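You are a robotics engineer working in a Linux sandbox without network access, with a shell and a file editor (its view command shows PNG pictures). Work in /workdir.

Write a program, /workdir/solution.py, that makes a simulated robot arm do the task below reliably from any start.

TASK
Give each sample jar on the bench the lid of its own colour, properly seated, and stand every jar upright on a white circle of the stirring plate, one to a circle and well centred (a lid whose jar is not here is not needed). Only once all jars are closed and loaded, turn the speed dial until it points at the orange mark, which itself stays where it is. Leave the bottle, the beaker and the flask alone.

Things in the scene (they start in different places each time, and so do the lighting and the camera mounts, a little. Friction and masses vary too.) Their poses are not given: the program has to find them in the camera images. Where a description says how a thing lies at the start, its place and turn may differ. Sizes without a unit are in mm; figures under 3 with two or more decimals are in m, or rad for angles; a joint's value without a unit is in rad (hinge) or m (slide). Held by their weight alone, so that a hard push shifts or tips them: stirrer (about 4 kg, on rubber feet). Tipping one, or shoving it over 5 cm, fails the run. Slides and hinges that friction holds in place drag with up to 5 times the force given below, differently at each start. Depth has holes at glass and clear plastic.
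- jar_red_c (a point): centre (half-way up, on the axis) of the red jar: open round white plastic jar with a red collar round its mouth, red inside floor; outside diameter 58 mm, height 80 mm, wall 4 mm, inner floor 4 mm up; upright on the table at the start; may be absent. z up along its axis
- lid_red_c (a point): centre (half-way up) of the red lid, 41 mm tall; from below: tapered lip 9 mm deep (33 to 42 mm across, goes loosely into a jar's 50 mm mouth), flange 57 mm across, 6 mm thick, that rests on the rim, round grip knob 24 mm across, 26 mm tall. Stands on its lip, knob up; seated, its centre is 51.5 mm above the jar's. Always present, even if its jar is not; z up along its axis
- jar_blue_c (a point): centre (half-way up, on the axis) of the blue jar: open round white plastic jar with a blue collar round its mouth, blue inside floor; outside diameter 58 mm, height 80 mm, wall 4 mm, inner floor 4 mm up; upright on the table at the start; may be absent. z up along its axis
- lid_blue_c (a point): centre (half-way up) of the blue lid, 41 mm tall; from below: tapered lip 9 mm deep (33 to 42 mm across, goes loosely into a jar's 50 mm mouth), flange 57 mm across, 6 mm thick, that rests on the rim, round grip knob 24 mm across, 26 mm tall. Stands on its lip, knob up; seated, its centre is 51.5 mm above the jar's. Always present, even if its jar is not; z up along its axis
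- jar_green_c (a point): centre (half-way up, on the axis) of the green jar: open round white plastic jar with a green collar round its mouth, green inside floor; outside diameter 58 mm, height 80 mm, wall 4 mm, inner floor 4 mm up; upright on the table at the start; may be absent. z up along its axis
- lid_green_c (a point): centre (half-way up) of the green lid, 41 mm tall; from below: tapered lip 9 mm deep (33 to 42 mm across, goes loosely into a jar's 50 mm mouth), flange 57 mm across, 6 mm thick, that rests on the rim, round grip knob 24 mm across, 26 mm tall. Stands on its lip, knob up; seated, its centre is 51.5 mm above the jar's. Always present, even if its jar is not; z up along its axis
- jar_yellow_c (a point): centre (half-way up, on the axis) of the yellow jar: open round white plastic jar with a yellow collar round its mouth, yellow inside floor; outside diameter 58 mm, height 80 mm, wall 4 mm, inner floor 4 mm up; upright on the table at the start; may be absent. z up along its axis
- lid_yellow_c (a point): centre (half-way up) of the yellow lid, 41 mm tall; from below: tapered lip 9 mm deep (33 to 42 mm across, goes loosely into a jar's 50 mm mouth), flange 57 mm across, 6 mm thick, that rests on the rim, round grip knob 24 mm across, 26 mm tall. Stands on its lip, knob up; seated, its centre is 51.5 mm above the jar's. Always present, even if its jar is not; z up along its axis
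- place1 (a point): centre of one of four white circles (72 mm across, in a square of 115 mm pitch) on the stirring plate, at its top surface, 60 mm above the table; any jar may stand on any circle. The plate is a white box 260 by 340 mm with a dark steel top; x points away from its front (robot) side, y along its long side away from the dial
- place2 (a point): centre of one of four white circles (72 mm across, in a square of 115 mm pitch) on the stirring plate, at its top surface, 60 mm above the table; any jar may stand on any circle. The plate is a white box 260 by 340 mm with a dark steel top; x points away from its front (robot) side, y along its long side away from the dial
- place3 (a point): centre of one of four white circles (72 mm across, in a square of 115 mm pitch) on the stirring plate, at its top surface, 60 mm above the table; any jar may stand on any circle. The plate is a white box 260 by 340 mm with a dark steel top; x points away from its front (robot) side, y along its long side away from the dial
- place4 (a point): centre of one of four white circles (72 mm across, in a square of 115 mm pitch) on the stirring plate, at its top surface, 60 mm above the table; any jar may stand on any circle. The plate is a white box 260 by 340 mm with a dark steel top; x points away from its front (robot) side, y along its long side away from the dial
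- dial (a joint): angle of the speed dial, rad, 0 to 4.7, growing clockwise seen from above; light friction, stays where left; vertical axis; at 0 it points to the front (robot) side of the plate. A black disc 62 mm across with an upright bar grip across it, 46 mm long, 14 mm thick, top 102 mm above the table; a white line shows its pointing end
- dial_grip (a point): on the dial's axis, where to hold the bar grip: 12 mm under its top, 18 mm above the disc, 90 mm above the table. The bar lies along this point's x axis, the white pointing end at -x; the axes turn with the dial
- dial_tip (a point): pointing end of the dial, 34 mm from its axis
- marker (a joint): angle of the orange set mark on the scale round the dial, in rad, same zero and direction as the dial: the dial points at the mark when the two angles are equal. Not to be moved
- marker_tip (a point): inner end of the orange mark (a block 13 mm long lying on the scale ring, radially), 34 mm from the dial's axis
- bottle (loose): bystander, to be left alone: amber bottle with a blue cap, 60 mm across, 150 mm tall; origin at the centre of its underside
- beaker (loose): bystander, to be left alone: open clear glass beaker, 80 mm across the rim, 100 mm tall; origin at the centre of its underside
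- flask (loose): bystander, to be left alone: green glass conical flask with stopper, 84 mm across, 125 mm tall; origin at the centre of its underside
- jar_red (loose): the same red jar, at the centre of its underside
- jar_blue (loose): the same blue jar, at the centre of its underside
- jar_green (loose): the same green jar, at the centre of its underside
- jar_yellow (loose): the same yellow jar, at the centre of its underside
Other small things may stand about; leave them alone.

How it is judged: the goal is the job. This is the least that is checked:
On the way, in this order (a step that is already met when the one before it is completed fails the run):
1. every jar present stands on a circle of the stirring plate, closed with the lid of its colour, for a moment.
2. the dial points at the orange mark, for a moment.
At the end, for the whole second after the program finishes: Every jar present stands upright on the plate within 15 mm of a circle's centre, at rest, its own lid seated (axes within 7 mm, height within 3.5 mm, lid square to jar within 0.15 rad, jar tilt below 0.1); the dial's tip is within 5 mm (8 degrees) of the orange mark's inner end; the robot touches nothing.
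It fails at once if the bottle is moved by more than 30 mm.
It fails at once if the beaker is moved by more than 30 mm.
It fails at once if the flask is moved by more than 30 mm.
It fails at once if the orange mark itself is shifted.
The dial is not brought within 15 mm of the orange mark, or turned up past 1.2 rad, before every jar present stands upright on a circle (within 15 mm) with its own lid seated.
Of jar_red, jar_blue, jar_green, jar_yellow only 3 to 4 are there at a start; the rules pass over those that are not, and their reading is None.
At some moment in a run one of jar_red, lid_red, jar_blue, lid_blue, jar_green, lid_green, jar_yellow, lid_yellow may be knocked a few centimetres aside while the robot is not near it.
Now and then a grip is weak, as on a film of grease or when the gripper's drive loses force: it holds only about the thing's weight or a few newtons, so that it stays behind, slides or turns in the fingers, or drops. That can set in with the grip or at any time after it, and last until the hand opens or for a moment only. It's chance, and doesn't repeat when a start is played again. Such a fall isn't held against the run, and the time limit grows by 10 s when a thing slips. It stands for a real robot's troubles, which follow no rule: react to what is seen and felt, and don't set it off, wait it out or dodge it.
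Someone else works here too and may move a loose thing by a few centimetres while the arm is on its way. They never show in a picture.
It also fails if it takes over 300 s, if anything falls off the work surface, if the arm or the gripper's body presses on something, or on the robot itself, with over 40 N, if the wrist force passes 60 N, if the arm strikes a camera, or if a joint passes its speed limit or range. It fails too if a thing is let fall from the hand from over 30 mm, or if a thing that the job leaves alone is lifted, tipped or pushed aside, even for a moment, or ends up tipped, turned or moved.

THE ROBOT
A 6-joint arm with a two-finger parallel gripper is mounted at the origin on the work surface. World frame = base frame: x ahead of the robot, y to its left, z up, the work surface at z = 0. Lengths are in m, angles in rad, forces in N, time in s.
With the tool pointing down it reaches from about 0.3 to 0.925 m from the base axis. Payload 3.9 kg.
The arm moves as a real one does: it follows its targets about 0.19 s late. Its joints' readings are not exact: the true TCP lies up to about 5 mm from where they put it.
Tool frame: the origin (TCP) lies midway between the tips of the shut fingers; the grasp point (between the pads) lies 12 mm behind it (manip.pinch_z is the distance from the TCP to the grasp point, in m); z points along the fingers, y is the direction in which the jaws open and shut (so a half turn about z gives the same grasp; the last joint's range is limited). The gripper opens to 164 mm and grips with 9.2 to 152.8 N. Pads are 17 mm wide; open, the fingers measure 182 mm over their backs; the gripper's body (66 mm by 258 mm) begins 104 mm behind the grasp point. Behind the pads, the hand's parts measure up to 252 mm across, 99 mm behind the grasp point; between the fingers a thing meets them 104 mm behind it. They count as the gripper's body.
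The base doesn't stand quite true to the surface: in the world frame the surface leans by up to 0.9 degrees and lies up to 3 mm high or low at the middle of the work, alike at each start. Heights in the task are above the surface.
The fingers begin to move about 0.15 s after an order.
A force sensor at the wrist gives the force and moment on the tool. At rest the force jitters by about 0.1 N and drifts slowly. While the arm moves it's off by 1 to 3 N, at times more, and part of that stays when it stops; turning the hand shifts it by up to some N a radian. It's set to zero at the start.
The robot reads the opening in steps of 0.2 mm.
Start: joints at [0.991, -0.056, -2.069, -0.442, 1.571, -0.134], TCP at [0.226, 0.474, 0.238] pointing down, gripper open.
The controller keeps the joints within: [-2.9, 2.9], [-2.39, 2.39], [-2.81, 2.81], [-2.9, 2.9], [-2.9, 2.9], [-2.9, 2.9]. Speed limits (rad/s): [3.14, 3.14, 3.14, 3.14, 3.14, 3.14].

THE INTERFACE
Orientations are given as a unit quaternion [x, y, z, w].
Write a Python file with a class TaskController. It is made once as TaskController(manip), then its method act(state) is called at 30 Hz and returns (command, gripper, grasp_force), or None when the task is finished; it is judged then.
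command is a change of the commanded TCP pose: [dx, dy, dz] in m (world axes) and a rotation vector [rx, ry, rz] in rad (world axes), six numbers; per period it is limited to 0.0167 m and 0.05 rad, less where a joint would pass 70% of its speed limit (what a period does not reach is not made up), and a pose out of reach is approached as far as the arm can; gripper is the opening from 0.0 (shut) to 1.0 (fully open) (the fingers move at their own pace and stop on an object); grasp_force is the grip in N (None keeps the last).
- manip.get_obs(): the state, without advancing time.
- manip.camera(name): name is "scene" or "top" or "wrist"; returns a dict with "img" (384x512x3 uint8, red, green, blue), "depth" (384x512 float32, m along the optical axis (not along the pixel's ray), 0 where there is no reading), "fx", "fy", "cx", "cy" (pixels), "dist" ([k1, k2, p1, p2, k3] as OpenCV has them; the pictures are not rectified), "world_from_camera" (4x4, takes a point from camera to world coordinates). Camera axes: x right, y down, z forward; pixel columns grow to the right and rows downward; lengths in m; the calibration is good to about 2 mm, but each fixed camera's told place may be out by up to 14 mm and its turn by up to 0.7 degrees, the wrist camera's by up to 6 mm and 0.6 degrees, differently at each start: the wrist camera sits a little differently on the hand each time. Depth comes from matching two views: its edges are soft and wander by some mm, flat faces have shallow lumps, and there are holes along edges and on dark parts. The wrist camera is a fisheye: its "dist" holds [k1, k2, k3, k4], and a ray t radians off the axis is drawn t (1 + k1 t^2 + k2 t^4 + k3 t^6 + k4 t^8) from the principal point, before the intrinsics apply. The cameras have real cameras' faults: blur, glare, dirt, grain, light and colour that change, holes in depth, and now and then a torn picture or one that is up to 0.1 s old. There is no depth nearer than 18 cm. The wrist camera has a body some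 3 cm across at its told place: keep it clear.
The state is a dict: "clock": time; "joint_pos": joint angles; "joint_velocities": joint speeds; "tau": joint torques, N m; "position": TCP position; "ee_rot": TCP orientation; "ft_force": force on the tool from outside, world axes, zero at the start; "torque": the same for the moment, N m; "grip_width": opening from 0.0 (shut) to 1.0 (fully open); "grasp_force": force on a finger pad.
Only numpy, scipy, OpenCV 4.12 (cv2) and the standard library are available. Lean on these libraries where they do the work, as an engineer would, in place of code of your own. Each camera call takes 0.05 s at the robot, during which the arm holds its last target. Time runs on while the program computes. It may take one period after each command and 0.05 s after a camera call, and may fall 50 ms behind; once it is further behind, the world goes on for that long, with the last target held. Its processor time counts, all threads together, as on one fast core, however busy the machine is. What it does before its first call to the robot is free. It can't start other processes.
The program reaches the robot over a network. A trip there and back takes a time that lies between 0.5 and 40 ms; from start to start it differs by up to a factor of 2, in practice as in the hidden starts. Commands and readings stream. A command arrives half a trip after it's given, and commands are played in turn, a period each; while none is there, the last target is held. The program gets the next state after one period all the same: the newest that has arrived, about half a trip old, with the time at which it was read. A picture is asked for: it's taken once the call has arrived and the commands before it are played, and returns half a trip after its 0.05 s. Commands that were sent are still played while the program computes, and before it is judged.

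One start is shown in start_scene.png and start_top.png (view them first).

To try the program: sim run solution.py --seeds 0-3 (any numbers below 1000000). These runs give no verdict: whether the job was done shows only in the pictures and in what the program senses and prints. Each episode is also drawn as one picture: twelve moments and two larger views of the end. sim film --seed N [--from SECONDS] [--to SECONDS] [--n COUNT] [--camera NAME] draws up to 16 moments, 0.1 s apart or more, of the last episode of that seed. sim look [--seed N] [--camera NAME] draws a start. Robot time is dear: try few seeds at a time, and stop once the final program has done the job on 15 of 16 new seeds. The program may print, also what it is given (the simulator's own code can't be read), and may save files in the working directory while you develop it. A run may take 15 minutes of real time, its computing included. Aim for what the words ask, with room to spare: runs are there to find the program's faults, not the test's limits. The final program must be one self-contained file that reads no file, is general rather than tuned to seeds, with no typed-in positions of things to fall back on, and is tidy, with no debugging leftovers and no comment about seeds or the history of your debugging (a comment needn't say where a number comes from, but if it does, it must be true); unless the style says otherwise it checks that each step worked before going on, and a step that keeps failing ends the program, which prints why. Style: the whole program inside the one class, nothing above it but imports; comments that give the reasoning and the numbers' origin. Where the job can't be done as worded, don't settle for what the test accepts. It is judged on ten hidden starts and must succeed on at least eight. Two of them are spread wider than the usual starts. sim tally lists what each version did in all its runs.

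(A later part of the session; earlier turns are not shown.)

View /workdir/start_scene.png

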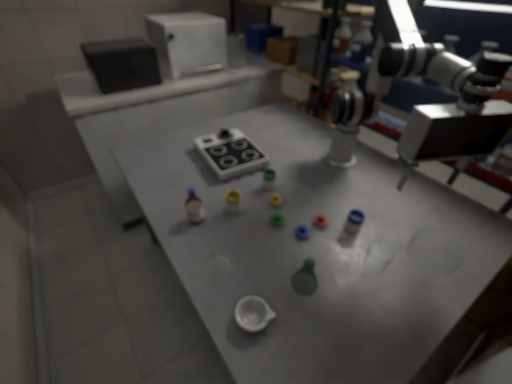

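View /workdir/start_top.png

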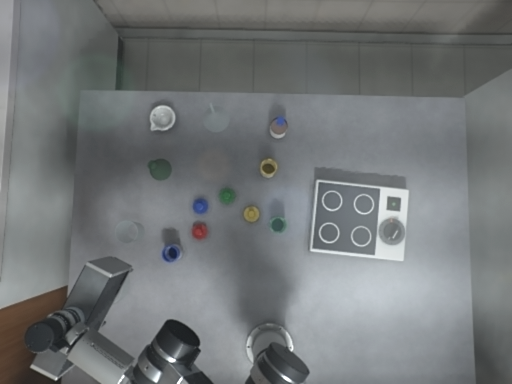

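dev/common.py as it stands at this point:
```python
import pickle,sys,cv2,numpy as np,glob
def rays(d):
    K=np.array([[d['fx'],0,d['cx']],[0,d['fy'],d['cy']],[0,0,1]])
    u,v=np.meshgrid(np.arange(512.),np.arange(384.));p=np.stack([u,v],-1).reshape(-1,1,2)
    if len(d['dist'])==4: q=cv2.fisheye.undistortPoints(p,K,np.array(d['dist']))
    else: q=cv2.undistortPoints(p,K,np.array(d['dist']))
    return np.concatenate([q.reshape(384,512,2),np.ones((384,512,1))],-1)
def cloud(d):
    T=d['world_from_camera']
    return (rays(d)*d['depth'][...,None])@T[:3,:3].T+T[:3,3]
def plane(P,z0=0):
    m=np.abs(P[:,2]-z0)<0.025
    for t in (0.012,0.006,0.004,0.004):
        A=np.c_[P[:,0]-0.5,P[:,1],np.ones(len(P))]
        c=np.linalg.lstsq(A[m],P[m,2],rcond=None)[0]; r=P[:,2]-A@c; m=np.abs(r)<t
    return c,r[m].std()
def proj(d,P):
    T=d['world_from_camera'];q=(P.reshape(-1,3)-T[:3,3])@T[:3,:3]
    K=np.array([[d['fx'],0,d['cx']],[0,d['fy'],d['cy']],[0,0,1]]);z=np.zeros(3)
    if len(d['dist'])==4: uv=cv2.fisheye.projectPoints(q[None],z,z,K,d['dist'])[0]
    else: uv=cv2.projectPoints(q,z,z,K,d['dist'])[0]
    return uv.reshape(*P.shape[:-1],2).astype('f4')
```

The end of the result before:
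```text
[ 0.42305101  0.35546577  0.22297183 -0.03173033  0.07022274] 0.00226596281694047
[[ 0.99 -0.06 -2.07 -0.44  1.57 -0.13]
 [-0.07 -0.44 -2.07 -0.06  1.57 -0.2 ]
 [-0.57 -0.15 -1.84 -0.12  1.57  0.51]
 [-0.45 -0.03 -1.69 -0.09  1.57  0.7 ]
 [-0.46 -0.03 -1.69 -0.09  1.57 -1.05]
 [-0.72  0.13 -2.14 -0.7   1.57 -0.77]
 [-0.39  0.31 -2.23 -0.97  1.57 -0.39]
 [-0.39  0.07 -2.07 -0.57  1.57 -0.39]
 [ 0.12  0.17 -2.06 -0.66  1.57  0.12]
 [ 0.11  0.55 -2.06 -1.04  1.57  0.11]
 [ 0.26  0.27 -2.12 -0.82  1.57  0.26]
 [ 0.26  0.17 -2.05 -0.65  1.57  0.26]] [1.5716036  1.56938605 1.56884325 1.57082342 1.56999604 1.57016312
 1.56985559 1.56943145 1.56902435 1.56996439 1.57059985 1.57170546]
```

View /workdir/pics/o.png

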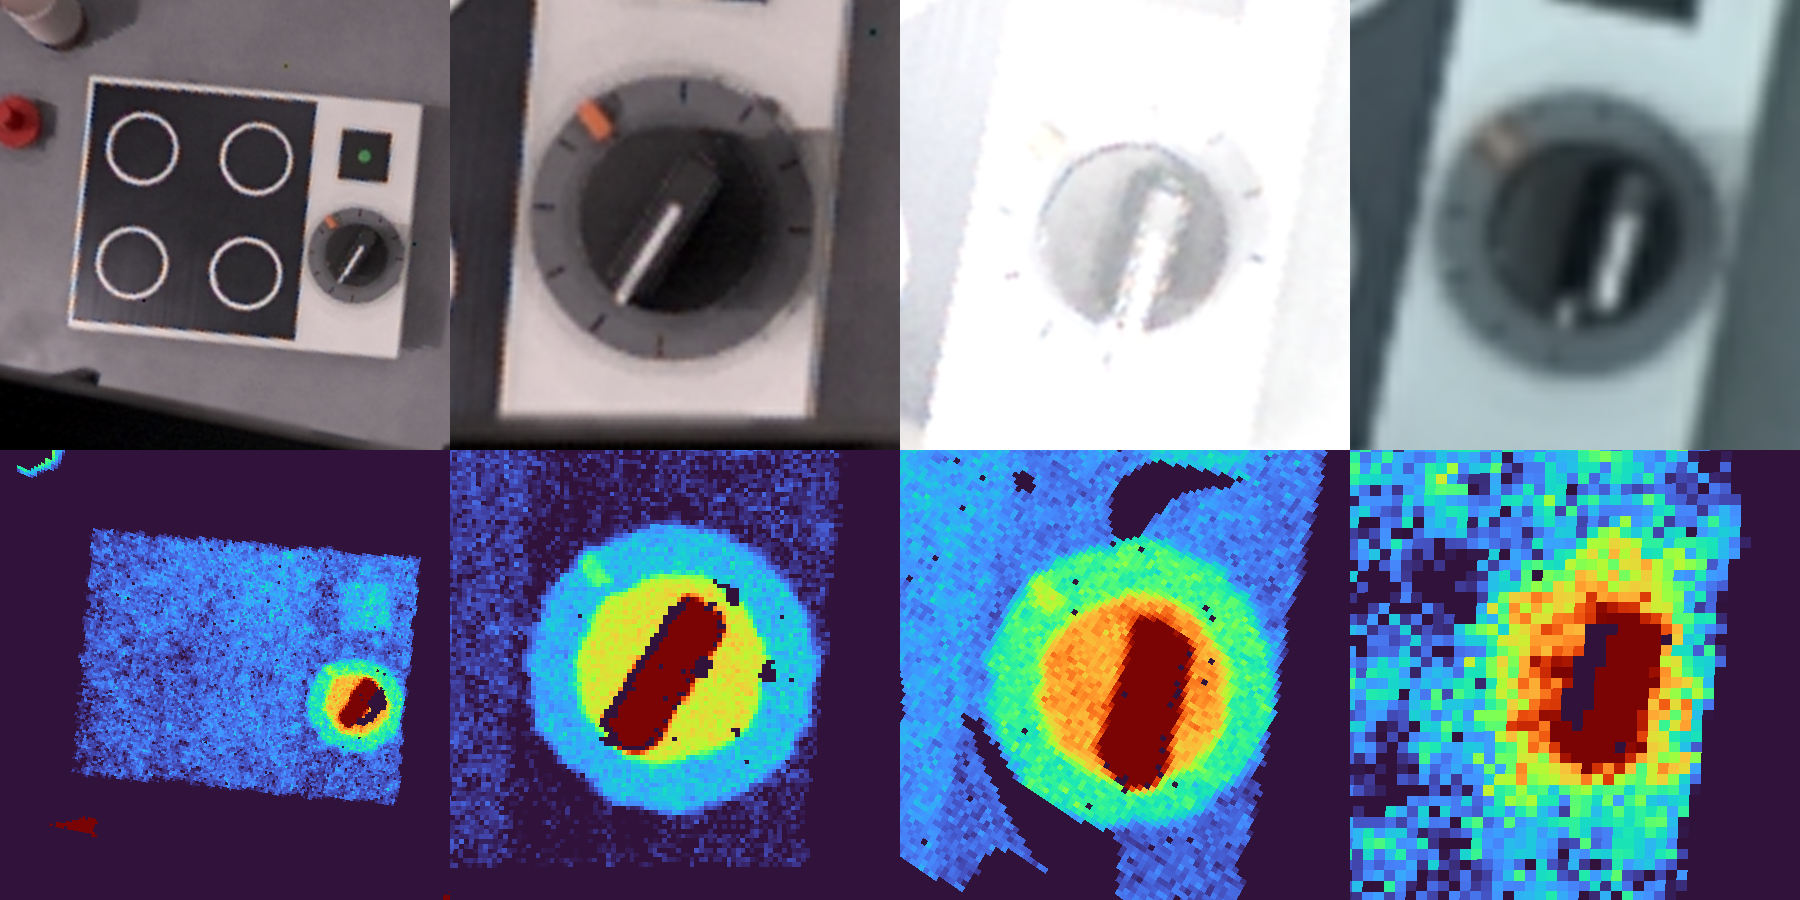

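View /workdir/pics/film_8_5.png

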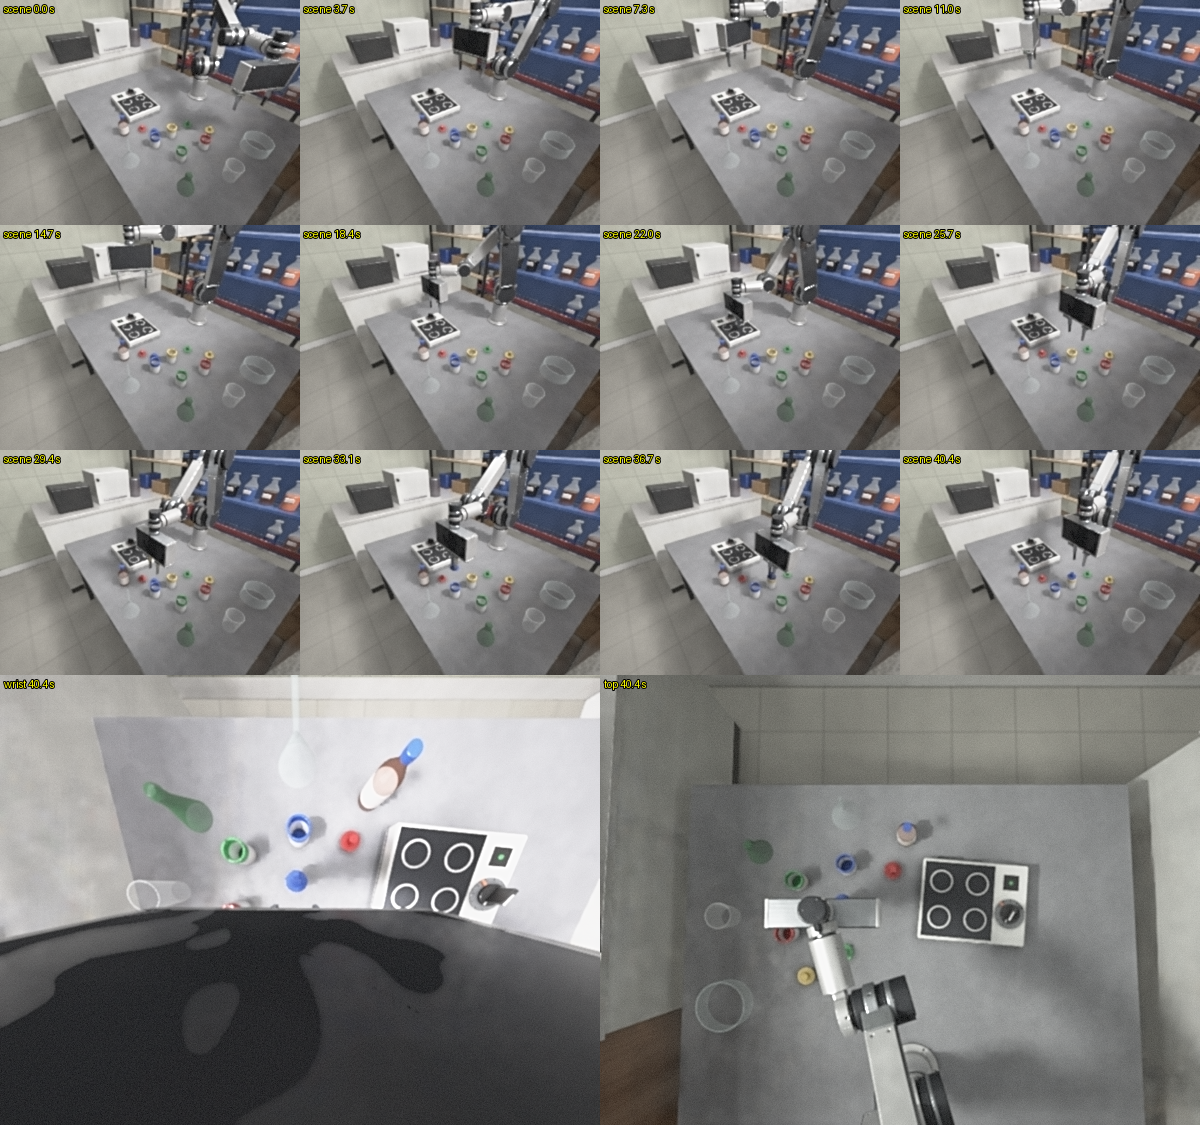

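```bash
cd /workdir; cat > dev/head.py <<'E'
from types import SimpleNamespace

import cv2
import numpy as np
from scipy import ndimage, optimize
from scipy.spatial import cKDTree
from scipy.spatial.transform import Rotation


class TaskController:
    """Loads and closes the sample jars, then sets the speed dial.

    Geometry comes from the wrist camera's depth, which survives the over-exposure that can
    wash its colours out; colour only has to tell four jars and four lids apart. Every picture
    updates a list of jars and lids, and the next action is always chosen from that list, so a
    slip or a knock needs no plan of its own: the thing is found again and dealt with.

    Lengths are in m. Unless a name says "world", z is the height above the bench.
    The job is a generator that yields one command per control period.
    """

    class Failure(Exception):
        """The job cannot go on."""

    RATE = 30
    UP = np.array([0.0, 0.0, 1.0])

    # Hues in degrees, as measured in the pictures.
    COLOURS = ("red", "yellow", "green", "blue")
    HUES = np.array([0.0, 52.0, 135.0, 222.0])

    # Half sections (radius, height) from the task's sizes.
    PROFILES = {
        "jar": np.array([(0, 0), (29, 0), (29, 80), (25, 80), (25, 4), (0, 4)]) / 1000,
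        "lid": np.array([(0, 0), (16.5, 0), (21, 9), (28.5, 9), (28.5, 15), (12, 15),
                         (12, 41), (0, 41)]) / 1000,
    }
    HEIGHT = {"jar": 0.080, "lid": 0.041}
    SEATED = 0.0515         # a seated lid's centre above its jar's
    FIELD_CELL = 0.0005     # the shapes' distance tables: cell size ...
    FIELD_REACH = 0.08      # ... and extent from the shape's centre

    # Ways to rest: (kind, upward part of the axis, height of the lowest point over the support).
    # A lid on a jar has its lip 80 - 9 mm up. A lid on its side lies on the edges of flange and
    # knob, so its axis dips by atan(16.5 / 26).
    STANDING = (("jar", 1.0, 0.0), ("lid", 1.0, 0.0), ("lid", 1.0, 0.071))
    FALLEN = (("jar", 0.0, 0.0), ("jar", -1.0, 0.0), ("lid", -0.536, 0.0), ("lid", -1.0, 0.0),
              ("lid", -1.0, 0.054), ("lid", 0.87, 0.058))

    # The plate, in its own axes with the origin amid the four circles. Sizes are the task's; the
    # offsets of box and dial and the circles' mid-line were measured in the pictures.
    PLATE_TOP = 0.060
    PLATE_HALF = np.array([0.130, 0.170])
    PLATE_MIDDLE = np.array([0.0, -0.0515])
    CIRCLES = 0.0575 * np.array([(1, 1), (1, -1), (-1, 1), (-1, -1)])
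    CIRCLE_RADIUS = 0.0345
    DIAL = np.array([-0.0295, -0.167])

    # The part of the world that is searched: the bench in front of the base.
    BENCH_LOW = np.array([0.0, -0.66])
    BENCH_HIGH = np.array([0.94, 0.72])

E
cat > dev/percept.py <<'E'
    # ------------------------------------------------------------------ pictures

    def grab(self, name="wrist"):
        """Median of three pictures, which drops a torn or stale one and some of the grain."""
        shots = [self.manip.camera(name) for _ in range(3)]
        frame = dict(shots[-1], name=name)
        for key in ("img", "depth"):
            a, b, c = (shot[key] for shot in shots)
            frame[key] = np.maximum(np.minimum(a, b), np.minimum(np.maximum(a, b), c))
        frame["tool"] = Rotation.from_quat(self.state["ee_rot"]).as_matrix()
        frame["tcp"] = np.array(self.state["position"])
        return frame

    def lens(self, frame):
        """Camera matrix, distortion and every pixel's ray (at unit depth), worked out once."""
        if frame["name"] not in self.lenses:
            matrix = np.array([[frame["fx"], 0, frame["cx"]], [0, frame["fy"], frame["cy"]], [0, 0, 1.0]])
            dist = np.array(frame["dist"], float)
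            rows, cols = frame["depth"].shape
            pixels = np.mgrid[:cols, :rows].T.reshape(-1, 1, 2).astype(float)
            model = cv2.fisheye if frame["name"] == "wrist" else cv2
            flat = model.undistortPoints(pixels, matrix, dist).reshape(rows, cols, 2)
            # The fisheye's rim, beyond about 72 degrees, is of no use.
            usable = np.linalg.norm(flat, axis=2) < 3
            rays = np.dstack([flat * usable[..., None], np.ones((rows, cols))]).astype(np.float32)
            self.lenses[frame["name"]] = SimpleNamespace(matrix=matrix, dist=dist, rays=rays, usable=usable)
        return self.lenses[frame["name"]]

    def make_view(self, frame):
        """Turn a frame into points, levelled on the bench as that very frame sees it."""
        lens = self.lens(frame)
        turn, eye = frame["world_from_camera"][:3, :3], frame["world_from_camera"][:3, 3].copy()
        if frame["name"] == "wrist":
            turn = Rotation.from_rotvec(frame["tool"] @ self.mount_turn).as_matrix() @ turn
            eye += frame["tool"] @ self.mount_shift
        else:
            eye[:2] += self.top_shift
        depth = frame["depth"] * lens.usable
        local = lens.rays * depth[..., None]
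        sample = local[::4, ::4][depth[::4, ::4] > 0] @ turn.T + eye
        sample = sample[self.on_bench(sample)]
        design = np.c_[sample[:, :2], np.ones(len(sample))]
        plane = np.zeros(3)
        # The first band covers the stated errors of camera and base; the last is 3 sigma of noise.
        for band in (0.03, 0.012, 0.006, 0.004):
            near = np.abs(sample[:, 2] - design @ plane) < band
            if near.sum() > 100:
                plane = np.linalg.lstsq(design[near], sample[near, 2], rcond=None)[0]
        level = np.array([[1, 0, 0], [0, 1, 0], [-plane[0], -plane[1], 1]])
        turn, eye = level @ turn, level @ eye - plane[2] * self.UP
        points = cv2.transform(local, np.c_[turn, eye])
        # The bench is grey, so it gives the colour of the light.
        bench = (depth > 0) & (np.abs(points[..., 2]) < 0.004)
        light = np.median(frame["img"][::4, ::4][bench[::4, ::4]], axis=0) + 1 if bench[::4, ::4].any() else np.ones(3)
        img = (frame["img"] * (light.mean() / light / 255).astype(np.float32))
        return SimpleNamespace(name=frame["name"], lens=lens, turn=turn, eye=eye, plane=plane, depth=depth,
                               points=points, img=img, tool=frame["tool"], tcp=frame["tcp"])

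    def on_bench(self, points):
        return np.all((points[..., :2] > self.BENCH_LOW) & (points[..., :2] < self.BENCH_HIGH), axis=-1)

    @staticmethod
    def project(view, points):
        """Pixel (column, row) and depth of each point."""
        local = (points.reshape(-1, 3) - view.eye) @ np.linalg.inv(view.turn).T
        flat = np.clip(local[:, :2] / np.maximum(local[:, 2:], 1e-3), -20, 20)
        if view.name == "wrist":
            pixels = cv2.fisheye.distortPoints(flat[None], view.lens.matrix, view.lens.dist)
        else:
            pixels = cv2.projectPoints(np.c_[flat, np.ones(len(flat))], np.zeros(3), np.zeros(3),
                                       view.lens.matrix, view.lens.dist)[0]
        return pixels.reshape(*points.shape[:-1], 2), local[:, 2].reshape(points.shape[:-1])

    def sample(self, view, image, points, order=1):
        """The image's values where the points are drawn; NaN outside it."""
        pixels, _ = self.project(view, points)
        return ndimage.map_coordinates(image, [pixels[..., 1], pixels[..., 0]], order=order, cval=np.nan)

    @staticmethod
    def spin(angle):
        return np.array([[np.cos(angle), -np.sin(angle)], [np.sin(angle), np.cos(angle)]])

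    @staticmethod
    def heading(angle):
        return np.stack([np.cos(angle), np.sin(angle)], axis=-1)

    @staticmethod
    def wrap(angle, period=2 * np.pi):
        return (angle + period / 2) % period - period / 2

    @staticmethod
    def at_height(xy, z):
        xy = np.asarray(xy, float)
        return np.concatenate([xy, np.broadcast_to(z, xy.shape[:-1])[..., None]], axis=-1)

    # ------------------------------------------------------------------ the plate

    def from_plate(self, xy, plate=None):
        plate = self.plate if plate is None else plate
        return xy @ self.spin(plate[2]).T + plate[:2]

    def over_plate(self, xy, margin=0.0):
        local = (xy - self.plate[:2]) @ self.spin(self.plate[2]) - self.PLATE_MIDDLE
        return np.all(np.abs(local) < self.PLATE_HALF + margin, axis=-1)

    def support(self, xy):
        return self.PLATE_TOP * self.over_plate(xy)

    def find_plate(self, view):
        """Rough pose (x, y, yaw) from the plate's outline in the top view, or None."""
        height = view.points[..., 2]
        flat = (view.depth > 0) & self.on_bench(view.points) & (np.abs(height - self.PLATE_TOP - 0.003) < 0.013)
        solid = ndimage.binary_opening(ndimage.binary_fill_holes(ndimage.binary_closing(flat)), np.ones((7, 7)))
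        labels, count = ndimage.label(solid)
        if not count:
            return None
        patch = labels == 1 + np.argmax(np.bincount(labels.ravel())[1:])
        xy = view.points[patch & flat][:, :2]
        middle, size, degrees = cv2.minAreaRect(xy)
        if np.abs(np.sort(size) - 2 * self.PLATE_HALF).max() > 0.04:
            return None
        # x runs along the short side, away from the robot.
        yaw = np.radians(degrees) + (np.pi / 2 if size[0] > size[1] else 0)
        azimuth = np.arctan2(middle[1], middle[0])
        yaw = azimuth + self.wrap(yaw - azimuth, np.pi)
        return np.r_[middle - self.spin(yaw) @ self.PLATE_MIDDLE, yaw]

    def fit_circles(self, view, guess, reach):
        """Plate pose that lays the circles on thin bright lines, and the share of them seen."""
        grey = cv2.GaussianBlur(view.img.mean(axis=2), (0, 0), 0.6)
        grey[cv2.blur((view.depth > 0).astype(np.float32), (15, 15)) < 0.3] = np.nan
        # A top-hat keeps the lines and drops the glare on the steel. It is drawn in plate axes,
        # at 1 mm a cell, so that a pose can be tried without projecting again.
        half = 150
        grid = np.moveaxis(np.mgrid[-half:half + 1, -half:half + 1], 0, -1) / 1000
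        flat = self.sample(view, grey, self.at_height(self.from_plate(grid, guess), self.PLATE_TOP))
        seen = np.isfinite(flat)
        if not seen.any():
            return guess, 0.0
        lines = cv2.morphologyEx(np.where(seen, flat, 0), cv2.MORPH_TOPHAT, np.ones((13, 13), np.uint8))
        lines = cv2.GaussianBlur(lines, (0, 0), 1.0)
        spokes = self.heading(np.linspace(0, 2 * np.pi, 48, endpoint=False))

        def brightness(pose, radius=self.CIRCLE_RADIUS):
            ring = (self.CIRCLES[:, None] + radius * spokes).reshape(-1, 2)
            return ndimage.map_coordinates(lines, (self.from_plate(ring, pose) * 1000 + half).T, order=1)

        steps = np.arange(-reach, reach + 0.001, 0.003)
        start = max((np.array([x, y, a]) for x in steps for y in steps for a in (-0.04, 0, 0.04)),
                    key=lambda pose: brightness(pose).sum())
        simplex = start + np.r_[np.zeros((1, 3)), np.diag([0.002, 0.002, 0.02])]
        pose = optimize.minimize(lambda pose: -brightness(pose).mean(), start, method="Nelder-Mead",
                                 options=dict(initial_simplex=simplex, xatol=1e-4)).x
        beside = np.maximum(*(brightness(pose, self.CIRCLE_RADIUS + off) for off in (-0.007, 0.007)))
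        share = np.mean(brightness(pose) > 1.5 * beside + 0.01)
        return np.r_[self.from_plate(pose[:2], guess), guess[2] + pose[2]], share

    def calibrate(self, frames):
        """Find the wrist camera's true mounting from views of the plate at several hand turns.

        An error of the mounting turns with the hand and the scene does not, so each view gives
        measurement = truth + (hand's rotation) x error, which is linear in both. The bench's
        slope gives the tilt, then the circles give the sideways shift. False if too few show.
        """
        def solve(views, measured):
            design = np.vstack([np.c_[np.eye(2), view.tool[:2, :2]] for view in views])
            return np.linalg.lstsq(design, np.ravel(measured), rcond=None)[0].reshape(2, 2)

        self.mount_turn, self.mount_shift = np.zeros(3), np.zeros(3)
        views = [self.make_view(frame) for frame in frames]
        # A small turn (a, b) about world x and y makes a level bench slope by (-b, a).
        self.mount_turn[:2] = -solve(views, [(view.plane[1], -view.plane[0]) for view in views])[1]
        views = [self.make_view(frame) for frame in frames]
        # The guess is the top camera's: out by up to 14 mm and 0.7 degrees at 1.3 m.
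        fits = [(view, *self.fit_circles(view, self.plate, 0.033)) for view in views]
        good = [(view, pose) for view, pose, share in fits if share > 0.4]
        if len(good) < 3:
            return False
        views, poses = zip(*good)
        centre, error = solve(views, [pose[:2] for pose in poses])
        if np.linalg.norm(error) > 0.012:
            return False
        self.mount_shift[:2] = -error
        self.plate = np.r_[centre, np.mean([pose[2] for pose in poses])]
        return True

    # ------------------------------------------------------------------ jars and lids

    def make_field(self, kind):
        """Signed distance to the shape over (height from its centre, radius)."""
        cells = round(self.FIELD_REACH / self.FIELD_CELL)
        section = self.PROFILES[kind] - (0, self.HEIGHT[kind] / 2)
        outline = np.r_[section, section[::-1] * (-1, 1)].astype(np.float32)
        return np.array([[-cv2.pointPolygonTest(outline, (r * self.FIELD_CELL, z * self.FIELD_CELL), True)
                          for r in range(cells + 1)] for z in range(-cells, cells + 1)], np.float32)

    def distance(self, kind, offsets, axis, order=1):
        """Signed distance to the shape of points given as offsets from its centre."""
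        along = offsets @ axis
        radius = np.sqrt(np.maximum(np.einsum("...i,...i", offsets, offsets) - along ** 2, 0))
        where = [(along + self.FIELD_REACH) / self.FIELD_CELL, radius / self.FIELD_CELL]
        return ndimage.map_coordinates(self.fields[kind], where, order=order, mode="nearest")

    def half_height(self, kind, rise):
        """From the centre down to the lowest point, when the axis has this upward part."""
        radius, height = self.PROFILES[kind].T
        return np.max(radius * np.sqrt(max(1 - rise ** 2, 0)) - (height - self.HEIGHT[kind] / 2) * rise)

    def surface(self, thing):
        """Points on the thing's outside, about 8 mm apart."""
        section = {"jar": [(0.029, z) for z in np.linspace(0, 0.08, 11)] + [(0.015, 0.0), (0.015, 0.08)],
                   "lid": [(0.0165, 0), (0.0285, 0.009), (0.0285, 0.015), (0.012, 0.028), (0.012, 0.041)]}
        spokes = self.heading(np.linspace(0, 2 * np.pi, 24, endpoint=False))
        local = np.vstack([self.at_height(r * spokes, z - self.HEIGHT[thing.kind] / 2) for r, z in section[thing.kind]])
        return Rotation.align_vectors(thing.axis, self.UP)[0].apply(local) + thing.centre

    def compare(self, view, thing):
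        """Trace the thing into the view and judge it against the picture.

        Gives the shares of its pixels whose depth agrees, or lies behind it (so that it cannot
        be there), and the strength of each of the four colours on it.
        """
        pixels, _ = self.project(view, self.surface(thing))
        low = np.maximum(pixels.min(axis=0), 0).astype(int)
        high = np.minimum(pixels.max(axis=0) + 1, view.depth.shape[::-1]).astype(int)
        nothing = SimpleNamespace(agree=0.0, behind=0.0, colour=np.zeros(4))
        if np.any(high <= low):
            return nothing
        stride = 1 + (high - low).max() // 36
        window = np.s_[low[1]:high[1]:stride, low[0]:high[0]:stride]
        rays = view.lens.rays[window].reshape(-1, 3) @ view.turn.T
        length = np.linalg.norm(rays, axis=1)
        depths = (np.linalg.norm(thing.centre - view.eye) + np.arange(-0.05, 0.05, 0.002)) / length[:, None]
        along = view.eye - thing.centre + rays[:, None] * depths[..., None]
        inside = self.distance(thing.kind, along, thing.axis, order=0) < -0.0005
        first = np.arange(len(rays)), inside.argmax(axis=1)
        hit = inside.any(axis=1)
        # What lies within the depth noise of the support says nothing about the thing.
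        telling = hit & (along[first][:, 2] + thing.centre[2] > self.support(thing.centre[:2]) + 0.008)
        if telling.sum() < 20:
            return nothing
        seen = view.depth[window].ravel()
        points = view.points[window].reshape(-1, 3)
        agree = (seen > 0) & (np.abs(self.distance(thing.kind, points - thing.centre, thing.axis)) < 0.004)
        agree &= points[:, 2] > self.support(points[:, :2]) + 0.004
        behind = ~agree & (seen > depths[first] + 0.008)
        hue, saturation, _ = cv2.cvtColor(view.img[window].reshape(1, -1, 3)[:, hit], cv2.COLOR_RGB2HSV)[0].T
        colour = (np.abs(self.wrap(hue - self.HUES[:, None], 360)) < 26) @ np.maximum(saturation - 0.08, 0)
        return SimpleNamespace(agree=agree[telling].mean(), behind=behind[telling].mean(), colour=colour / hit.sum())

    def refine(self, kind, centre, axis, points, tilt):
        """Least-squares pose from a near one; the axis is kept unless tilt is set."""
        points = points[self.distance(kind, points - centre, axis) < 0.012]
        across = np.linalg.svd(axis[None])[2][1:]

        def pose(x):
            # Tilts are scaled by the 30 mm radius, so that all unknowns are lengths.
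            leaning = axis + x[3:] @ across / 0.03 if tilt else axis
            return centre + x[:3], leaning / np.linalg.norm(leaning)

        def misfit(x):
            moved, leaning = pose(x / 1000)
            return 1000 * self.distance(kind, points - moved, leaning)

        x = np.zeros(5 if tilt else 3)
        if len(points) > 10:
            x = optimize.least_squares(misfit, x, loss="cauchy", f_scale=1.5, max_nfev=20, ftol=1e-4,
                                       jac=lambda x: optimize.approx_fprime(x, misfit, 0.2)).x
        centre, axis = pose(x / 1000)
        return SimpleNamespace(kind=kind, centre=centre, axis=axis)

    def explain(self, view, points, rests):
        """The jar or lid that best accounts for a cluster of points, or None."""
        few = points[::1 + len(points) // 120]
        low, high = few[:, :2].min(axis=0), few[:, :2].max(axis=0)
        grid = np.mgrid[low[0]:high[0] + 0.005:0.006, low[1]:high[1] + 0.005:0.006].reshape(2, -1).T
        best = None
        for kind, rise, lift in rests:
            centres = self.at_height(grid, self.support(grid) + lift + self.half_height(kind, rise))
            turns = np.arange(0, 2 * np.pi, np.pi / 6) if abs(rise) < 1 else np.zeros(1)
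            axes = self.at_height(np.sqrt(1 - rise ** 2) * self.heading(turns), rise)
            votes = np.array([np.exp(-(self.distance(kind, few - centres[:, None], axis, order=0) / 0.004) ** 2).sum(axis=1)
                              for axis in axes])
            turn, place = np.unravel_index(votes.argmax(), votes.shape)
            if votes[turn, place] < 0.12 * len(few):
                continue
            tilt = kind == "lid" or rise < 1
            thing = self.refine(kind, centres[place], axes[turn], points[::1 + len(points) // 600], tilt)
            match = self.compare(view, thing)
            gaps = np.abs(self.distance(kind, points - thing.centre, thing.axis))
            # Points close by that are not on the shape speak against it, as depth behind it does.
            close = np.linalg.norm(points[:, :2] - thing.centre[:2], axis=1) < 0.036
            stray = np.mean(gaps[close] > 0.006) if close.any() else 1.0
            thing.score, thing.colour = match.agree - match.behind - stray, match.colour
            thing.dbg = (round(match.agree, 2), round(match.behind, 2), round(stray, 2))  #DBG
            if best is None or thing.score > best.score:
                best = thing
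        return best

    def detect(self, view):
        """All jars and lids within about 35 degrees of straight below the camera."""
        points = view.points[view.depth > 0]
        points = points[(points[:, 2] > 0.008) & (points[:, 2] < 0.19)]
        points = points[np.linalg.norm(points[:, :2] - view.eye[:2], axis=1) < 0.7 * view.eye[2]]
        plate = self.over_plate(points[:, :2], 0.007) & (points[:, 2] < self.PLATE_TOP + 0.008)
        dial = (np.linalg.norm(points[:, :2] - self.from_plate(self.DIAL), axis=1) < 0.052) & (points[:, 2] < 0.11)
        # The fingers, and whatever they hold, lie around the TCP.
        hand = self.in_hand_zone(view, points)
        points = points[~plate & ~dial & ~hand & self.on_bench(points)]
        # A lid covers about this many pixels; a quarter of that is the least worth fitting.
        least = 0.25 * np.pi * (0.0285 * view.lens.matrix[0, 0] / view.eye[2]) ** 2
        found, pending = [], self.clusters(points, least)
        while pending:
            cluster = pending.pop()
            thing = self.explain(view, cluster, self.STANDING)
            if thing is None or thing.score < self.SURE:
                other = self.explain(view, cluster, self.FALLEN)
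                # A fallen pose has more freedom to fit a stranger, so it must do clearly better.
                if other and other.score > max(self.FAIR + 0.1, thing.score + 0.1 if thing else 0):
                    thing = other
            if thing: self.dbg('cand', thing.kind, thing.centre.round(4), thing.axis.round(2), round(thing.score, 2), thing.dbg, thing.colour.round(2))  #DBG
            if thing is None or thing.score < self.FAIR:
                continue
            found.append(thing)
            rest = cluster[self.distance(thing.kind, cluster - thing.centre, thing.axis) > 0.008]
            if len(rest) < len(cluster):
                pending += self.clusters(rest, least)
        return found

    def in_hand_zone(self, view, points):
        local = (points - self.to_bench(view.tcp, view.plane)) @ view.tool
        below = 0.008 + (self.held.hang if self.held else 0)
        return (local[:, 2] < below) & (np.abs(local[:, 0]) < (0.04 if self.held else 0.02)) & (np.abs(local[:, 1]) < 0.1)

    def to_bench(self, world, plane=None):
        plane = self.plane if plane is None else plane
        return world - (plane @ (world[0], world[1], 1)) * self.UP

    @staticmethod
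    def clusters(points, least):
        """Groups of points that touch when seen from above, on a 4 mm grid."""
        if len(points) < least:
            return []
        cells = ((points[:, :2] - points[:, :2].min(axis=0)) / 0.004).astype(int)
        grid = np.zeros(cells.max(axis=0) + 1, bool)
        grid[tuple(cells.T)] = True
        labels = ndimage.label(ndimage.binary_dilation(grid), np.ones((3, 3)))[0][tuple(cells.T)]
        return [points[labels == label] for label in np.flatnonzero(np.bincount(labels) >= least)]

E
cat > dev/t1.py <<'E'
from common import *
import time
np.set_printoptions(precision=4,suppress=True,linewidth=200)
exec(open('dev/head.py').read()+open('dev/percept.py').read())
from scipy.spatial.transform import Rotation as R
def mk():
    s=TaskController();s.lenses={};s.mount_turn=np.zeros(3);s.mount_shift=np.zeros(3);s.top_shift=np.zeros(2);s.held=None;s.SURE=.7;s.FAIR=.3
    s.fields={k:s.make_field(k) for k in s.PROFILES};s.dbg=print
    return s
def fr(x):
    t,c,d,st=x;return dict(d,name=c,tool=R.from_quat(st['ee_rot']).as_matrix(),tcp=st['position'])
if __name__=='__main__':
  for f in sorted(glob.glob('data/[pq]*')):
    o=pickle.load(open(f,'rb'));o=o[0] if len(o)==2 else o
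    s=mk();v=s.make_view(fr(o[1]));s.plate=s.find_plate(v);print(f,s.plate,s.fit_circles(v,s.plate,0.012))
    rot=[fr(x) for x in o if x[0]=='rot']
    for x in o:
        if x[1]=='wrist' and x[0] in('rot','p1','p2','p3','p4','sv2'): t=time.time();r=s.fit_circles(s.make_view(fr(x)),s.plate,0.033);print(x[0],r,time.time()-t)
    if rot: print(s.calibrate(rot),s.mount_turn,s.mount_shift,s.plate,[s.fit_circles(s.make_view(x),s.plate,0.006) for x in rot])
    else: s.plate=s.fit_circles(s.make_view(fr([x for x in o if x[0]=='p2'][0])),s.plate,0.033)[0]
    for x in o:
        if x[1]=='wrist' and x[0] not in('rot','p3','p4','dial','shut','held','pre'):
            t=time.time();v=s.make_view(fr(x));t1=time.time();print('--',x[0],v.eye);s.detect(v);print(t1-t,time.time()-t1)
E
OMP_NUM_THREADS=1 python3 dev/t1.py
```

```text
Traceback (most recent call last):
  File "/workdir/dev/t1.py", line 15, in <module>
    s=mk();v=s.make_view(fr(o[1]));s.plate=s.find_plate(v);print(f,s.plate,s.fit_circles(v,s.plate,0.012))
                                           ~~~~~~~~~~~~^^^
  File "<string>", line 181, in find_plate
cv2.error: OpenCV(4.12.0) /io/opencv/modules/imgproc/src/convhull.cpp:143: error: (-215:Assertion failed) total >= 0 && (depth == CV_32F || depth == CV_32S) in function 'convexHull'
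```

```bash
cd /workdir; sed -i 's/cv2.minAreaRect(xy)/cv2.minAreaRect(xy.astype(np.float32))/; s/local = lens.rays \* depth\[..., None\]/local = (lens.rays * depth[..., None]).astype(np.float32)/' dev/percept.py; OMP_NUM_THREADS=1 python3 dev/t1.py
```

```text
data/probe_17992173187.pkl [ 0.5213 -0.1789  0.1689] (array([ 0.5228, -0.1828,  0.1802]), np.float64(1.0))
p1 (array([ 0.5307, -0.1929,  0.1804]), np.float64(1.0)) 0.19162297248840332
p2 (array([ 0.5311, -0.1931,  0.18  ]), np.float64(1.0)) 0.1069328784942627
p3 (array([ 0.5331, -0.1947,  0.1806]), np.float64(0.9166666666666666)) 0.09277606010437012
p4 (array([ 0.5332, -0.1949,  0.1802]), np.float64(0.8072916666666666)) 0.08808112144470215
-- start [0.2639 0.529  0.468 ]
cand jar [0.5262 0.3215 0.0378] [0. 0. 1.] 0.89 (np.float64(0.91), np.float64(0.0), np.float64(0.02)) [0.29 0.   0.   0.  ]
cand lid [0.3999 0.4657 0.0204] [0.02 0.01 1.  ] 0.93 (np.float64(0.95), np.float64(0.01), np.float64(0.01)) [0.   0.   0.45 0.  ]
0.0075473785400390625 0.09184932708740234
-- p0 [0.5124 0.2737 0.5283]
cand lid [0.8315 0.4206 0.0235] [ 0.01 -0.06  1.  ] 0.57 (np.float64(0.9), np.float64(0.09), np.float64(0.23)) [0. 0. 0. 0.]
cand jar [0.8122 0.4293 0.0503] [0. 0. 1.] -0.42 (np.float64(0.32), np.float64(0.64), np.float64(0.1)) [0. 0. 0. 0.]
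cand jar [0.6999 0.0296 0.0408] [0. 0. 1.] 0.84 (np.float64(0.9), np.float64(0.03), np.float64(0.02)) [0.   0.29 0.   0.  ]
cand lid [0.627  0.1508 0.0205] [-0.  0.  1.] 0.96 (np.float64(0.96), np.float64(0.0), np.float64(0.0)) [0.   0.49 0.   0.  ]
cand jar [0.5297 0.3174 0.0396] [0. 0. 1.] 0.87 (np.float64(0.9), np.float64(0.0), np.float64(0.03)) [0.48 0.   0.   0.  ]
cand jar [0.5054 0.1856 0.0496] [0. 0. 1.] 0.47 (np.float64(0.63), np.float64(0.15), np.float64(0.01)) [0.   0.   0.34 0.  ]
cand lid [0.4014 0.156  0.0204] [-0.   -0.01  1.  ] 0.67 (np.float64(0.67), np.float64(0.0), np.float64(0.0)) [0.48 0.   0.   0.  ]
cand lid [0.4026 0.4674 0.0203] [0.03 0.01 1.  ] 0.93 (np.float64(0.96), np.float64(0.02), np.float64(0.01)) [0.   0.   0.28 0.  ]
cand lid [0.3958 0.2812 0.0204] [0.01 0.   1.  ] 0.98 (np.float64(0.98), np.float64(0.01), np.float64(0.0)) [0.   0.   0.   0.45]
cand jar [0.3121 0.3155 0.0456] [0. 0. 1.] 0.43 (np.float64(0.45), np.float64(0.0), np.float64(0.02)) [0.   0.   0.   0.12]
0.00757908821105957 0.9390647411346436
-- p1 [ 0.5162 -0.0096  0.5271]
cand jar [ 0.7747 -0.0516  0.04  ] [0. 0. 1.] -0.11 (np.float64(0.3), np.float64(0.0), np.float64(0.41)) [0.13 0.   0.   0.01]
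cand jar [0.7002 0.0275 0.0396] [0. 0. 1.] 0.9 (np.float64(0.93), np.float64(0.0), np.float64(0.03)) [0.   0.35 0.   0.  ]
cand lid [0.6307 0.1509 0.0204] [-0.01 -0.04  1.  ] 0.89 (np.float64(0.94), np.float64(0.05), np.float64(0.0)) [0.  0.5 0.  0. ]
cand jar [0.5322 0.3176 0.0403] [0. 0. 1.] 0.91 (np.float64(0.93), np.float64(0.0), np.float64(0.01)) [0.32 0.01 0.   0.  ]
cand jar [0.5072 0.1845 0.0391] [0. 0. 1.] 0.97 (np.float64(0.97), np.float64(0.0), np.float64(0.0)) [0.   0.   0.29 0.  ]
cand lid [0.3963 0.2821 0.0198] [-0.02  0.03  1.  ] 0.82 (np.float64(0.82), np.float64(0.0), np.float64(0.0)) [0.   0.   0.   0.52]
cand lid [0.4028 0.1579 0.0207] [ 0.03 -0.03  1.  ] 0.83 (np.float64(0.9), np.float64(0.07), np.float64(0.0)) [0.51 0.   0.   0.  ]
0.006608247756958008 0.2911715507507324
-- p2 [ 0.5161 -0.0099  0.4282]
cand jar [ 0.7754 -0.0519  0.04  ] [0. 0. 1.] 0.15 (np.float64(0.34), np.float64(0.0), np.float64(0.19)) [0.13 0.01 0.   0.  ]
cand jar [0.7005 0.0257 0.0401] [0. 0. 1.] 0.92 (np.float64(0.94), np.float64(0.01), np.float64(0.01)) [0.   0.31 0.   0.  ]
cand lid [0.6305 0.15   0.0208] [-0.02  0.01  1.  ] 0.91 (np.float64(0.94), np.float64(0.02), np.float64(0.0)) [0.   0.49 0.   0.  ]
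cand jar [0.5069 0.1842 0.04  ] [0. 0. 1.] 0.97 (np.float64(0.97), np.float64(0.0), np.float64(0.0)) [0.   0.   0.25 0.  ]
cand lid [0.4039 0.1588 0.0206] [0.01 0.01 1.  ] 0.69 (np.float64(0.7), np.float64(0.0), np.float64(0.01)) [0.43 0.   0.   0.  ]
0.005458831787109375 0.33895039558410645
data/probe_17992173195.pkl [ 0.4904 -0.2471 -0.1946] (array([ 0.4898, -0.2481, -0.2031]), np.float64(1.0))
p1 (array([ 0.4877, -0.2476, -0.1912]), np.float64(0.9791666666666666)) 0.11765122413635254
p2 (array([ 0.488 , -0.2486, -0.1909]), np.float64(0.9375)) 0.0862417221069336
p3 (array([ 0.4881, -0.2473, -0.1923]), np.float64(0.90625)) 0.08495283126831055
p4 (array([ 0.4885, -0.2484, -0.1844]), np.float64(0.7708333333333334)) 0.08898639678955078
-- start [0.2639 0.529  0.4687]
cand lid [0.4921 0.3123 0.0206] [0.02 0.02 1.  ] 0.93 (np.float64(0.96), np.float64(0.03), np.float64(0.0)) [0.   0.   0.   0.25]
cand lid [0.4655 0.4496 0.0204] [-0.01 -0.01  1.  ] 0.89 (np.float64(0.92), np.float64(0.04), np.float64(0.0)) [0.33 0.   0.   0.  ]
cand jar [0.3814 0.3415 0.0372] [0. 0. 1.] 0.45 (np.float64(0.5), np.float64(0.02), np.float64(0.03)) [0.   0.01 0.   0.  ]
0.0069162845611572266 0.2064528465270996
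-- p0 [0.5124 0.2737 0.5293]
cand lid [0.8321 0.4164 0.0226] [ 0.04 -0.04  1.  ] 0.41 (np.float64(0.84), np.float64(0.13), np.float64(0.3)) [0. 0. 0. 0.]
cand lid [0.8    0.4427 0.0164] [-0.1   0.08  0.99] -0.15 (np.float64(0.49), np.float64(0.23), np.float64(0.41)) [0. 0. 0. 0.]
cand lid [0.6792 0.2147 0.0208] [-0.   -0.02  1.  ] 0.94 (np.float64(0.96), np.float64(0.02), np.float64(0.0)) [0.   0.   0.08 0.  ]
cand jar [0.6217 0.2929 0.0403] [0. 0. 1.] 0.89 (np.float64(0.93), np.float64(0.01), np.float64(0.02)) [0.   0.   0.   0.13]
cand jar [0.5986 0.158  0.0464] [0. 0. 1.] 0.86 (np.float64(0.87), np.float64(0.01), np.float64(0.0)) [0.09 0.   0.   0.  ]
cand lid [0.5336 0.2287 0.0207] [-0.   -0.01  1.  ] 0.98 (np.float64(0.98), np.float64(0.0), np.float64(0.0)) [0.   0.02 0.   0.  ]
cand lid [0.4928 0.3137 0.0204] [-0.05 -0.    1.  ] 0.97 (np.float64(0.97), np.float64(0.01), np.float64(0.0)) [0.   0.   0.   0.19]
cand lid [0.4641 0.4497 0.0204] [ 0.   -0.01  1.  ] 0.93 (np.float64(0.95), np.float64(0.01), np.float64(0.01)) [0.24 0.   0.   0.  ]
cand jar [0.4454 0.2016 0.0493] [0. 0. 1.] 0.47 (np.float64(0.65), np.float64(0.16), np.float64(0.02)) [0.  0.  0.1 0. ]
cand jar [0.381  0.3374 0.0395] [0. 0. 1.] 0.93 (np.float64(0.95), np.float64(0.0), np.float64(0.02)) [0.   0.13 0.   0.  ]
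0.006772279739379883 0.7272720336914062
-- p1 [ 0.5162 -0.0096  0.528 ]
cand jar [ 0.7769 -0.0308  0.04  ] [0. 0. 1.] -0.12 (np.float64(0.31), np.float64(0.0), np.float64(0.43)) [0. 0. 0. 0.]
cand jar [0.6235 0.2913 0.0396] [0. 0. 1.] 0.89 (np.float64(0.9), np.float64(0.01), np.float64(0.01)) [0.   0.   0.   0.13]
cand jar [0.5991 0.1553 0.0406] [0. 0. 1.] 0.91 (np.float64(0.93), np.float64(0.02), np.float64(0.0)) [0.15 0.   0.   0.  ]
cand lid [0.6788 0.2142 0.0208] [-0.01 -0.01  1.  ] 0.9 (np.float64(0.94), np.float64(0.03), np.float64(0.01)) [0.  0.  0.2 0. ]
cand lid [0.534  0.2307 0.0202] [ 0.01 -0.    1.  ] 0.93 (np.float64(0.95), np.float64(0.01), np.float64(0.01)) [0.   0.07 0.   0.  ]
cand lid [0.4934 0.3147 0.0209] [ 0.01 -0.03  1.  ] 0.88 (np.float64(0.93), np.float64(0.04), np.float64(0.0)) [0.   0.   0.   0.18]
cand jar [0.4449 0.2011 0.0394] [0. 0. 1.] 0.88 (np.float64(0.92), np.float64(0.02), np.float64(0.01)) [0.   0.   0.07 0.  ]
cand jar [0.3808 0.3369 0.0381] [0. 0. 1.] 0.71 (np.float64(0.71), np.float64(0.0), np.float64(0.0)) [0.   0.08 0.   0.  ]
0.00619816780090332 0.3778190612792969
-- p2 [ 0.5161 -0.0099  0.4287]
cand jar [ 0.7778 -0.0318  0.04  ] [0. 0. 1.] 0.23 (np.float64(0.35), np.float64(0.0), np.float64(0.12)) [0.01 0.   0.   0.  ]
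cand jar [0.623  0.2918 0.0406] [0. 0. 1.] 0.88 (np.float64(0.88), np.float64(0.01), np.float64(0.0)) [0.   0.   0.   0.13]
cand lid [0.6788 0.2143 0.0202] [0.02 0.02 1.  ] 0.96 (np.float64(0.97), np.float64(0.0), np.float64(0.01)) [0.   0.   0.21 0.  ]
cand jar [0.5989 0.1536 0.0404] [0. 0. 1.] 0.91 (np.float64(0.93), np.float64(0.01), np.float64(0.0)) [0.14 0.   0.   0.  ]
cand lid [0.5339 0.2306 0.0199] [0.01 0.01 1.  ] 0.77 (np.float64(0.79), np.float64(0.02), np.float64(0.0)) [0.   0.08 0.   0.  ]
cand jar [0.4417 0.2014 0.0404] [0. 0. 1.] 0.94 (np.float64(0.94), np.float64(0.0), np.float64(0.0)) [0.   0.   0.06 0.  ]
0.006390094757080078 0.3295421600341797
data/q_17992176425.pkl [ 0.5412 -0.1463 -0.0961] (array([ 0.5419, -0.1471, -0.0953]), np.float64(1.0))
sv2 (array([ 0.5522, -0.1524, -0.0927]), np.float64(1.0)) 0.11296367645263672
rot (array([ 0.5455, -0.1531, -0.0931]), np.float64(0.6666666666666666)) 0.08598780632019043
rot (array([ 0.5509, -0.1521, -0.0923]), np.float64(0.8854166666666666)) 0.08691835403442383
rot (array([ 0.55  , -0.1467, -0.0925]), np.float64(0.9947916666666666)) 0.08954977989196777
True [0.0001 0.0008 0.    ] [-0.0042 -0.0008  0.    ] [ 0.5477 -0.1499 -0.0925] [(array([ 0.5477, -0.1499, -0.0925]), np.float64(0.6666666666666666)), (array([ 0.5478, -0.1499, -0.0914]), np.float64(0.8854166666666666)), (array([ 0.5477, -0.1499, -0.0925]), np.float64(0.9947916666666666))]
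-- start [0.2614 0.5255 0.476 ]
cand jar [0.4431 0.4045 0.0407] [0. 0. 1.] 0.87 (np.float64(0.92), np.float64(0.02), np.float64(0.03)) [0.29 0.   0.   0.  ]
0.006333351135253906 0.04201149940490723
-- sv [0.4615 0.2097 0.5671]
cand jar [0.7621 0.0148 0.04  ] [0. 0. 1.] 0.03 (np.float64(0.35), np.float64(0.0), np.float64(0.32)) [0.08 0.01 0.   0.  ]
cand jar [0.6656 0.21   0.039 ] [0. 0. 1.] 0.94 (np.float64(0.98), np.float64(0.0), np.float64(0.04)) [0.   0.   0.   0.31]
cand lid [0.6551 0.0578 0.0205] [ 0.   -0.01  1.  ] 0.91 (np.float64(0.94), np.float64(0.0), np.float64(0.02)) [0.6 0.  0.  0. ]
cand jar [0.6158 0.3726 0.0393] [0. 0. 1.] 0.96 (np.float64(0.98), np.float64(0.0), np.float64(0.01)) [0.   0.   0.24 0.  ]
cand lid [0.6108 0.1336 0.0204] [ 0.   -0.02  1.  ] 0.95 (np.float64(0.97), np.float64(0.01), np.float64(0.0)) [0.   0.   0.   0.56]
cand jar [0.5361 0.217  0.0399] [0. 0. 1.] 0.83 (np.float64(0.88), np.float64(0.0), np.float64(0.05)) [0.   0.48 0.   0.  ]
cand jar [0.4468 0.4025 0.0399] [0. 0. 1.] 0.92 (np.float64(0.93), np.float64(0.0), np.float64(0.01)) [0.42 0.   0.   0.  ]
cand lid [0.3816 0.2188 0.0207] [0.   0.02 1.  ] 0.97 (np.float64(0.98), np.float64(0.01), np.float64(0.0)) [0.   0.   0.39 0.  ]
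cand lid [0.3056 0.3461 0.0215] [0.03 0.01 1.  ] 0.89 (np.float64(0.94), np.float64(0.04), np.float64(0.01)) [0.   0.46 0.   0.  ]
0.006667137145996094 0.4163780212402344
-- sv2 [ 0.4586 -0.2708  0.5648]
cand jar [0.766  0.0059 0.04  ] [0. 0. 1.] 0.35 (np.float64(0.37), np.float64(0.01), np.float64(0.0)) [0.07 0.   0.   0.  ]
cand lid [ 0.6828 -0.3228  0.0246] [ 0.86 -0.1   0.5 ] -0.3 (np.float64(0.19), np.float64(0.4), np.float64(0.09)) [0. 0. 0. 0.]
cand lid [0.6571 0.0603 0.02  ] [0.01 0.03 1.  ] 0.91 (np.float64(0.94), np.float64(0.03), np.float64(0.0)) [0.61 0.   0.   0.  ]
0.006041765213012695 0.3304436206817627
-- jar [0.5512 0.2076 0.4061]
cand jar [0.763  0.0182 0.04  ] [0. 0. 1.] 0.1 (np.float64(0.35), np.float64(0.01), np.float64(0.24)) [0.08 0.   0.   0.  ]
cand jar [0.6664 0.2113 0.0405] [0. 0. 1.] 0.94 (np.float64(0.95), np.float64(0.0), np.float64(0.01)) [0.   0.   0.   0.38]
cand lid [0.6532 0.0585 0.0204] [ 0.01 -0.01  1.  ] 0.94 (np.float64(0.96), np.float64(0.01), np.float64(0.01)) [0.64 0.   0.   0.  ]
cand jar [0.6149 0.3737 0.0409] [0. 0. 1.] 0.94 (np.float64(0.94), np.float64(0.0), np.float64(0.0)) [0.   0.   0.23 0.  ]
cand lid [0.6094 0.1344 0.0204] [ 0.   -0.01  1.  ] 0.98 (np.float64(0.98), np.float64(0.0), np.float64(0.0)) [0.   0.   0.   0.59]
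cand jar [0.5386 0.2163 0.041 ] [0. 0. 1.] 0.8 (np.float64(0.82), np.float64(0.0), np.float64(0.01)) [0.   0.54 0.   0.  ]
cand jar [0.4497 0.4017 0.0489] [0. 0. 1.] 0.21 (np.float64(0.22), np.float64(0.01), np.float64(0.0)) [0.08 0.02 0.   0.09]
0.006560325622558594 0.424027681350708
-- lid [0.6242 0.1268 0.4057]
cand jar [0.7647 0.0176 0.04  ] [0. 0. 1.] -0.22 (np.float64(0.28), np.float64(0.02), np.float64(0.49)) [0.1 0.  0.  0. ]
cand jar [0.6666 0.2111 0.0408] [0. 0. 1.] 0.96 (np.float64(0.96), np.float64(0.0), np.float64(0.0)) [0.   0.   0.   0.44]
cand lid [0.6531 0.0594 0.0206] [-0. -0.  1.] 0.98 (np.float64(0.98), np.float64(0.0), np.float64(0.0)) [0.61 0.   0.   0.  ]
cand jar [0.6156 0.3741 0.0412] [0. 0. 1.] 0.9 (np.float64(0.9), np.float64(0.0), np.float64(0.0)) [0.  0.  0.2 0. ]
cand lid [0.6084 0.135  0.0207] [-0.01 -0.01  1.  ] 0.97 (np.float64(0.97), np.float64(0.0), np.float64(0.0)) [0.   0.   0.   0.57]
cand jar [0.5358 0.2131 0.0418] [0. 0. 1.] 0.35 (np.float64(0.39), np.float64(0.02), np.float64(0.02)) [0.02 0.13 0.   0.02]
0.007116794586181641 0.3839759826660156
-- lid [0.6247 0.1265 0.3565]
cand jar [0.7616 0.0191 0.04  ] [0. 0. 1.] 0.12 (np.float64(0.3), np.float64(0.03), np.float64(0.14)) [0.09 0.   0.   0.  ]
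cand jar [0.6662 0.211  0.0409] [0. 0. 1.] 0.95 (np.float64(0.95), np.float64(0.0), np.float64(0.0)) [0.   0.   0.   0.45]
cand lid [0.6536 0.0596 0.0206] [-0.    0.01  1.  ] 0.98 (np.float64(0.99), np.float64(0.0), np.float64(0.0)) [0.64 0.   0.   0.  ]
cand jar [0.6154 0.3739 0.041 ] [0. 0. 1.] 0.9 (np.float64(0.9), np.float64(0.0), np.float64(0.0)) [0.  0.  0.2 0. ]
cand lid [0.6085 0.1345 0.0208] [ 0.01 -0.    1.  ] 0.97 (np.float64(0.98), np.float64(0.01), np.float64(0.0)) [0.   0.   0.   0.58]
cand jar [0.5366 0.2129 0.0413] [0. 0. 1.] 0.2 (np.float64(0.22), np.float64(0.01), np.float64(0.01)) [0.05 0.08 0.01 0.05]
0.0062084197998046875 0.43078017234802246
-- closed [0.5516 0.2078 0.4062]
cand jar [0.7626 0.0149 0.04  ] [0. 0. 1.] 0.15 (np.float64(0.39), np.float64(0.0), np.float64(0.24)) [0.09 0.   0.   0.  ]
cand jar [0.6622 0.2111 0.0414] [0. 0. 1.] 0.85 (np.float64(0.9), np.float64(0.03), np.float64(0.01)) [0.   0.   0.   0.35]
cand lid [0.6536 0.0586 0.0204] [ 0.01 -0.01  1.  ] 0.95 (np.float64(0.97), np.float64(0.01), np.float64(0.01)) [0.64 0.   0.   0.  ]
cand jar [0.6153 0.3729 0.0405] [0. 0. 1.] 0.95 (np.float64(0.95), np.float64(0.0), np.float64(0.0)) [0.   0.   0.23 0.  ]
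cand lid [0.5377 0.2165 0.0922] [-0.  0.  1.] 0.85 (np.float64(0.92), np.float64(0.02), np.float64(0.05)) [0.   0.   0.   0.57]
cand jar [0.4496 0.4021 0.0416] [0. 0. 1.] 0.25 (np.float64(0.26), np.float64(0.0), np.float64(0.0)) [0.08 0.01 0.   0.05]
0.006744384765625 0.4898653030395508
```

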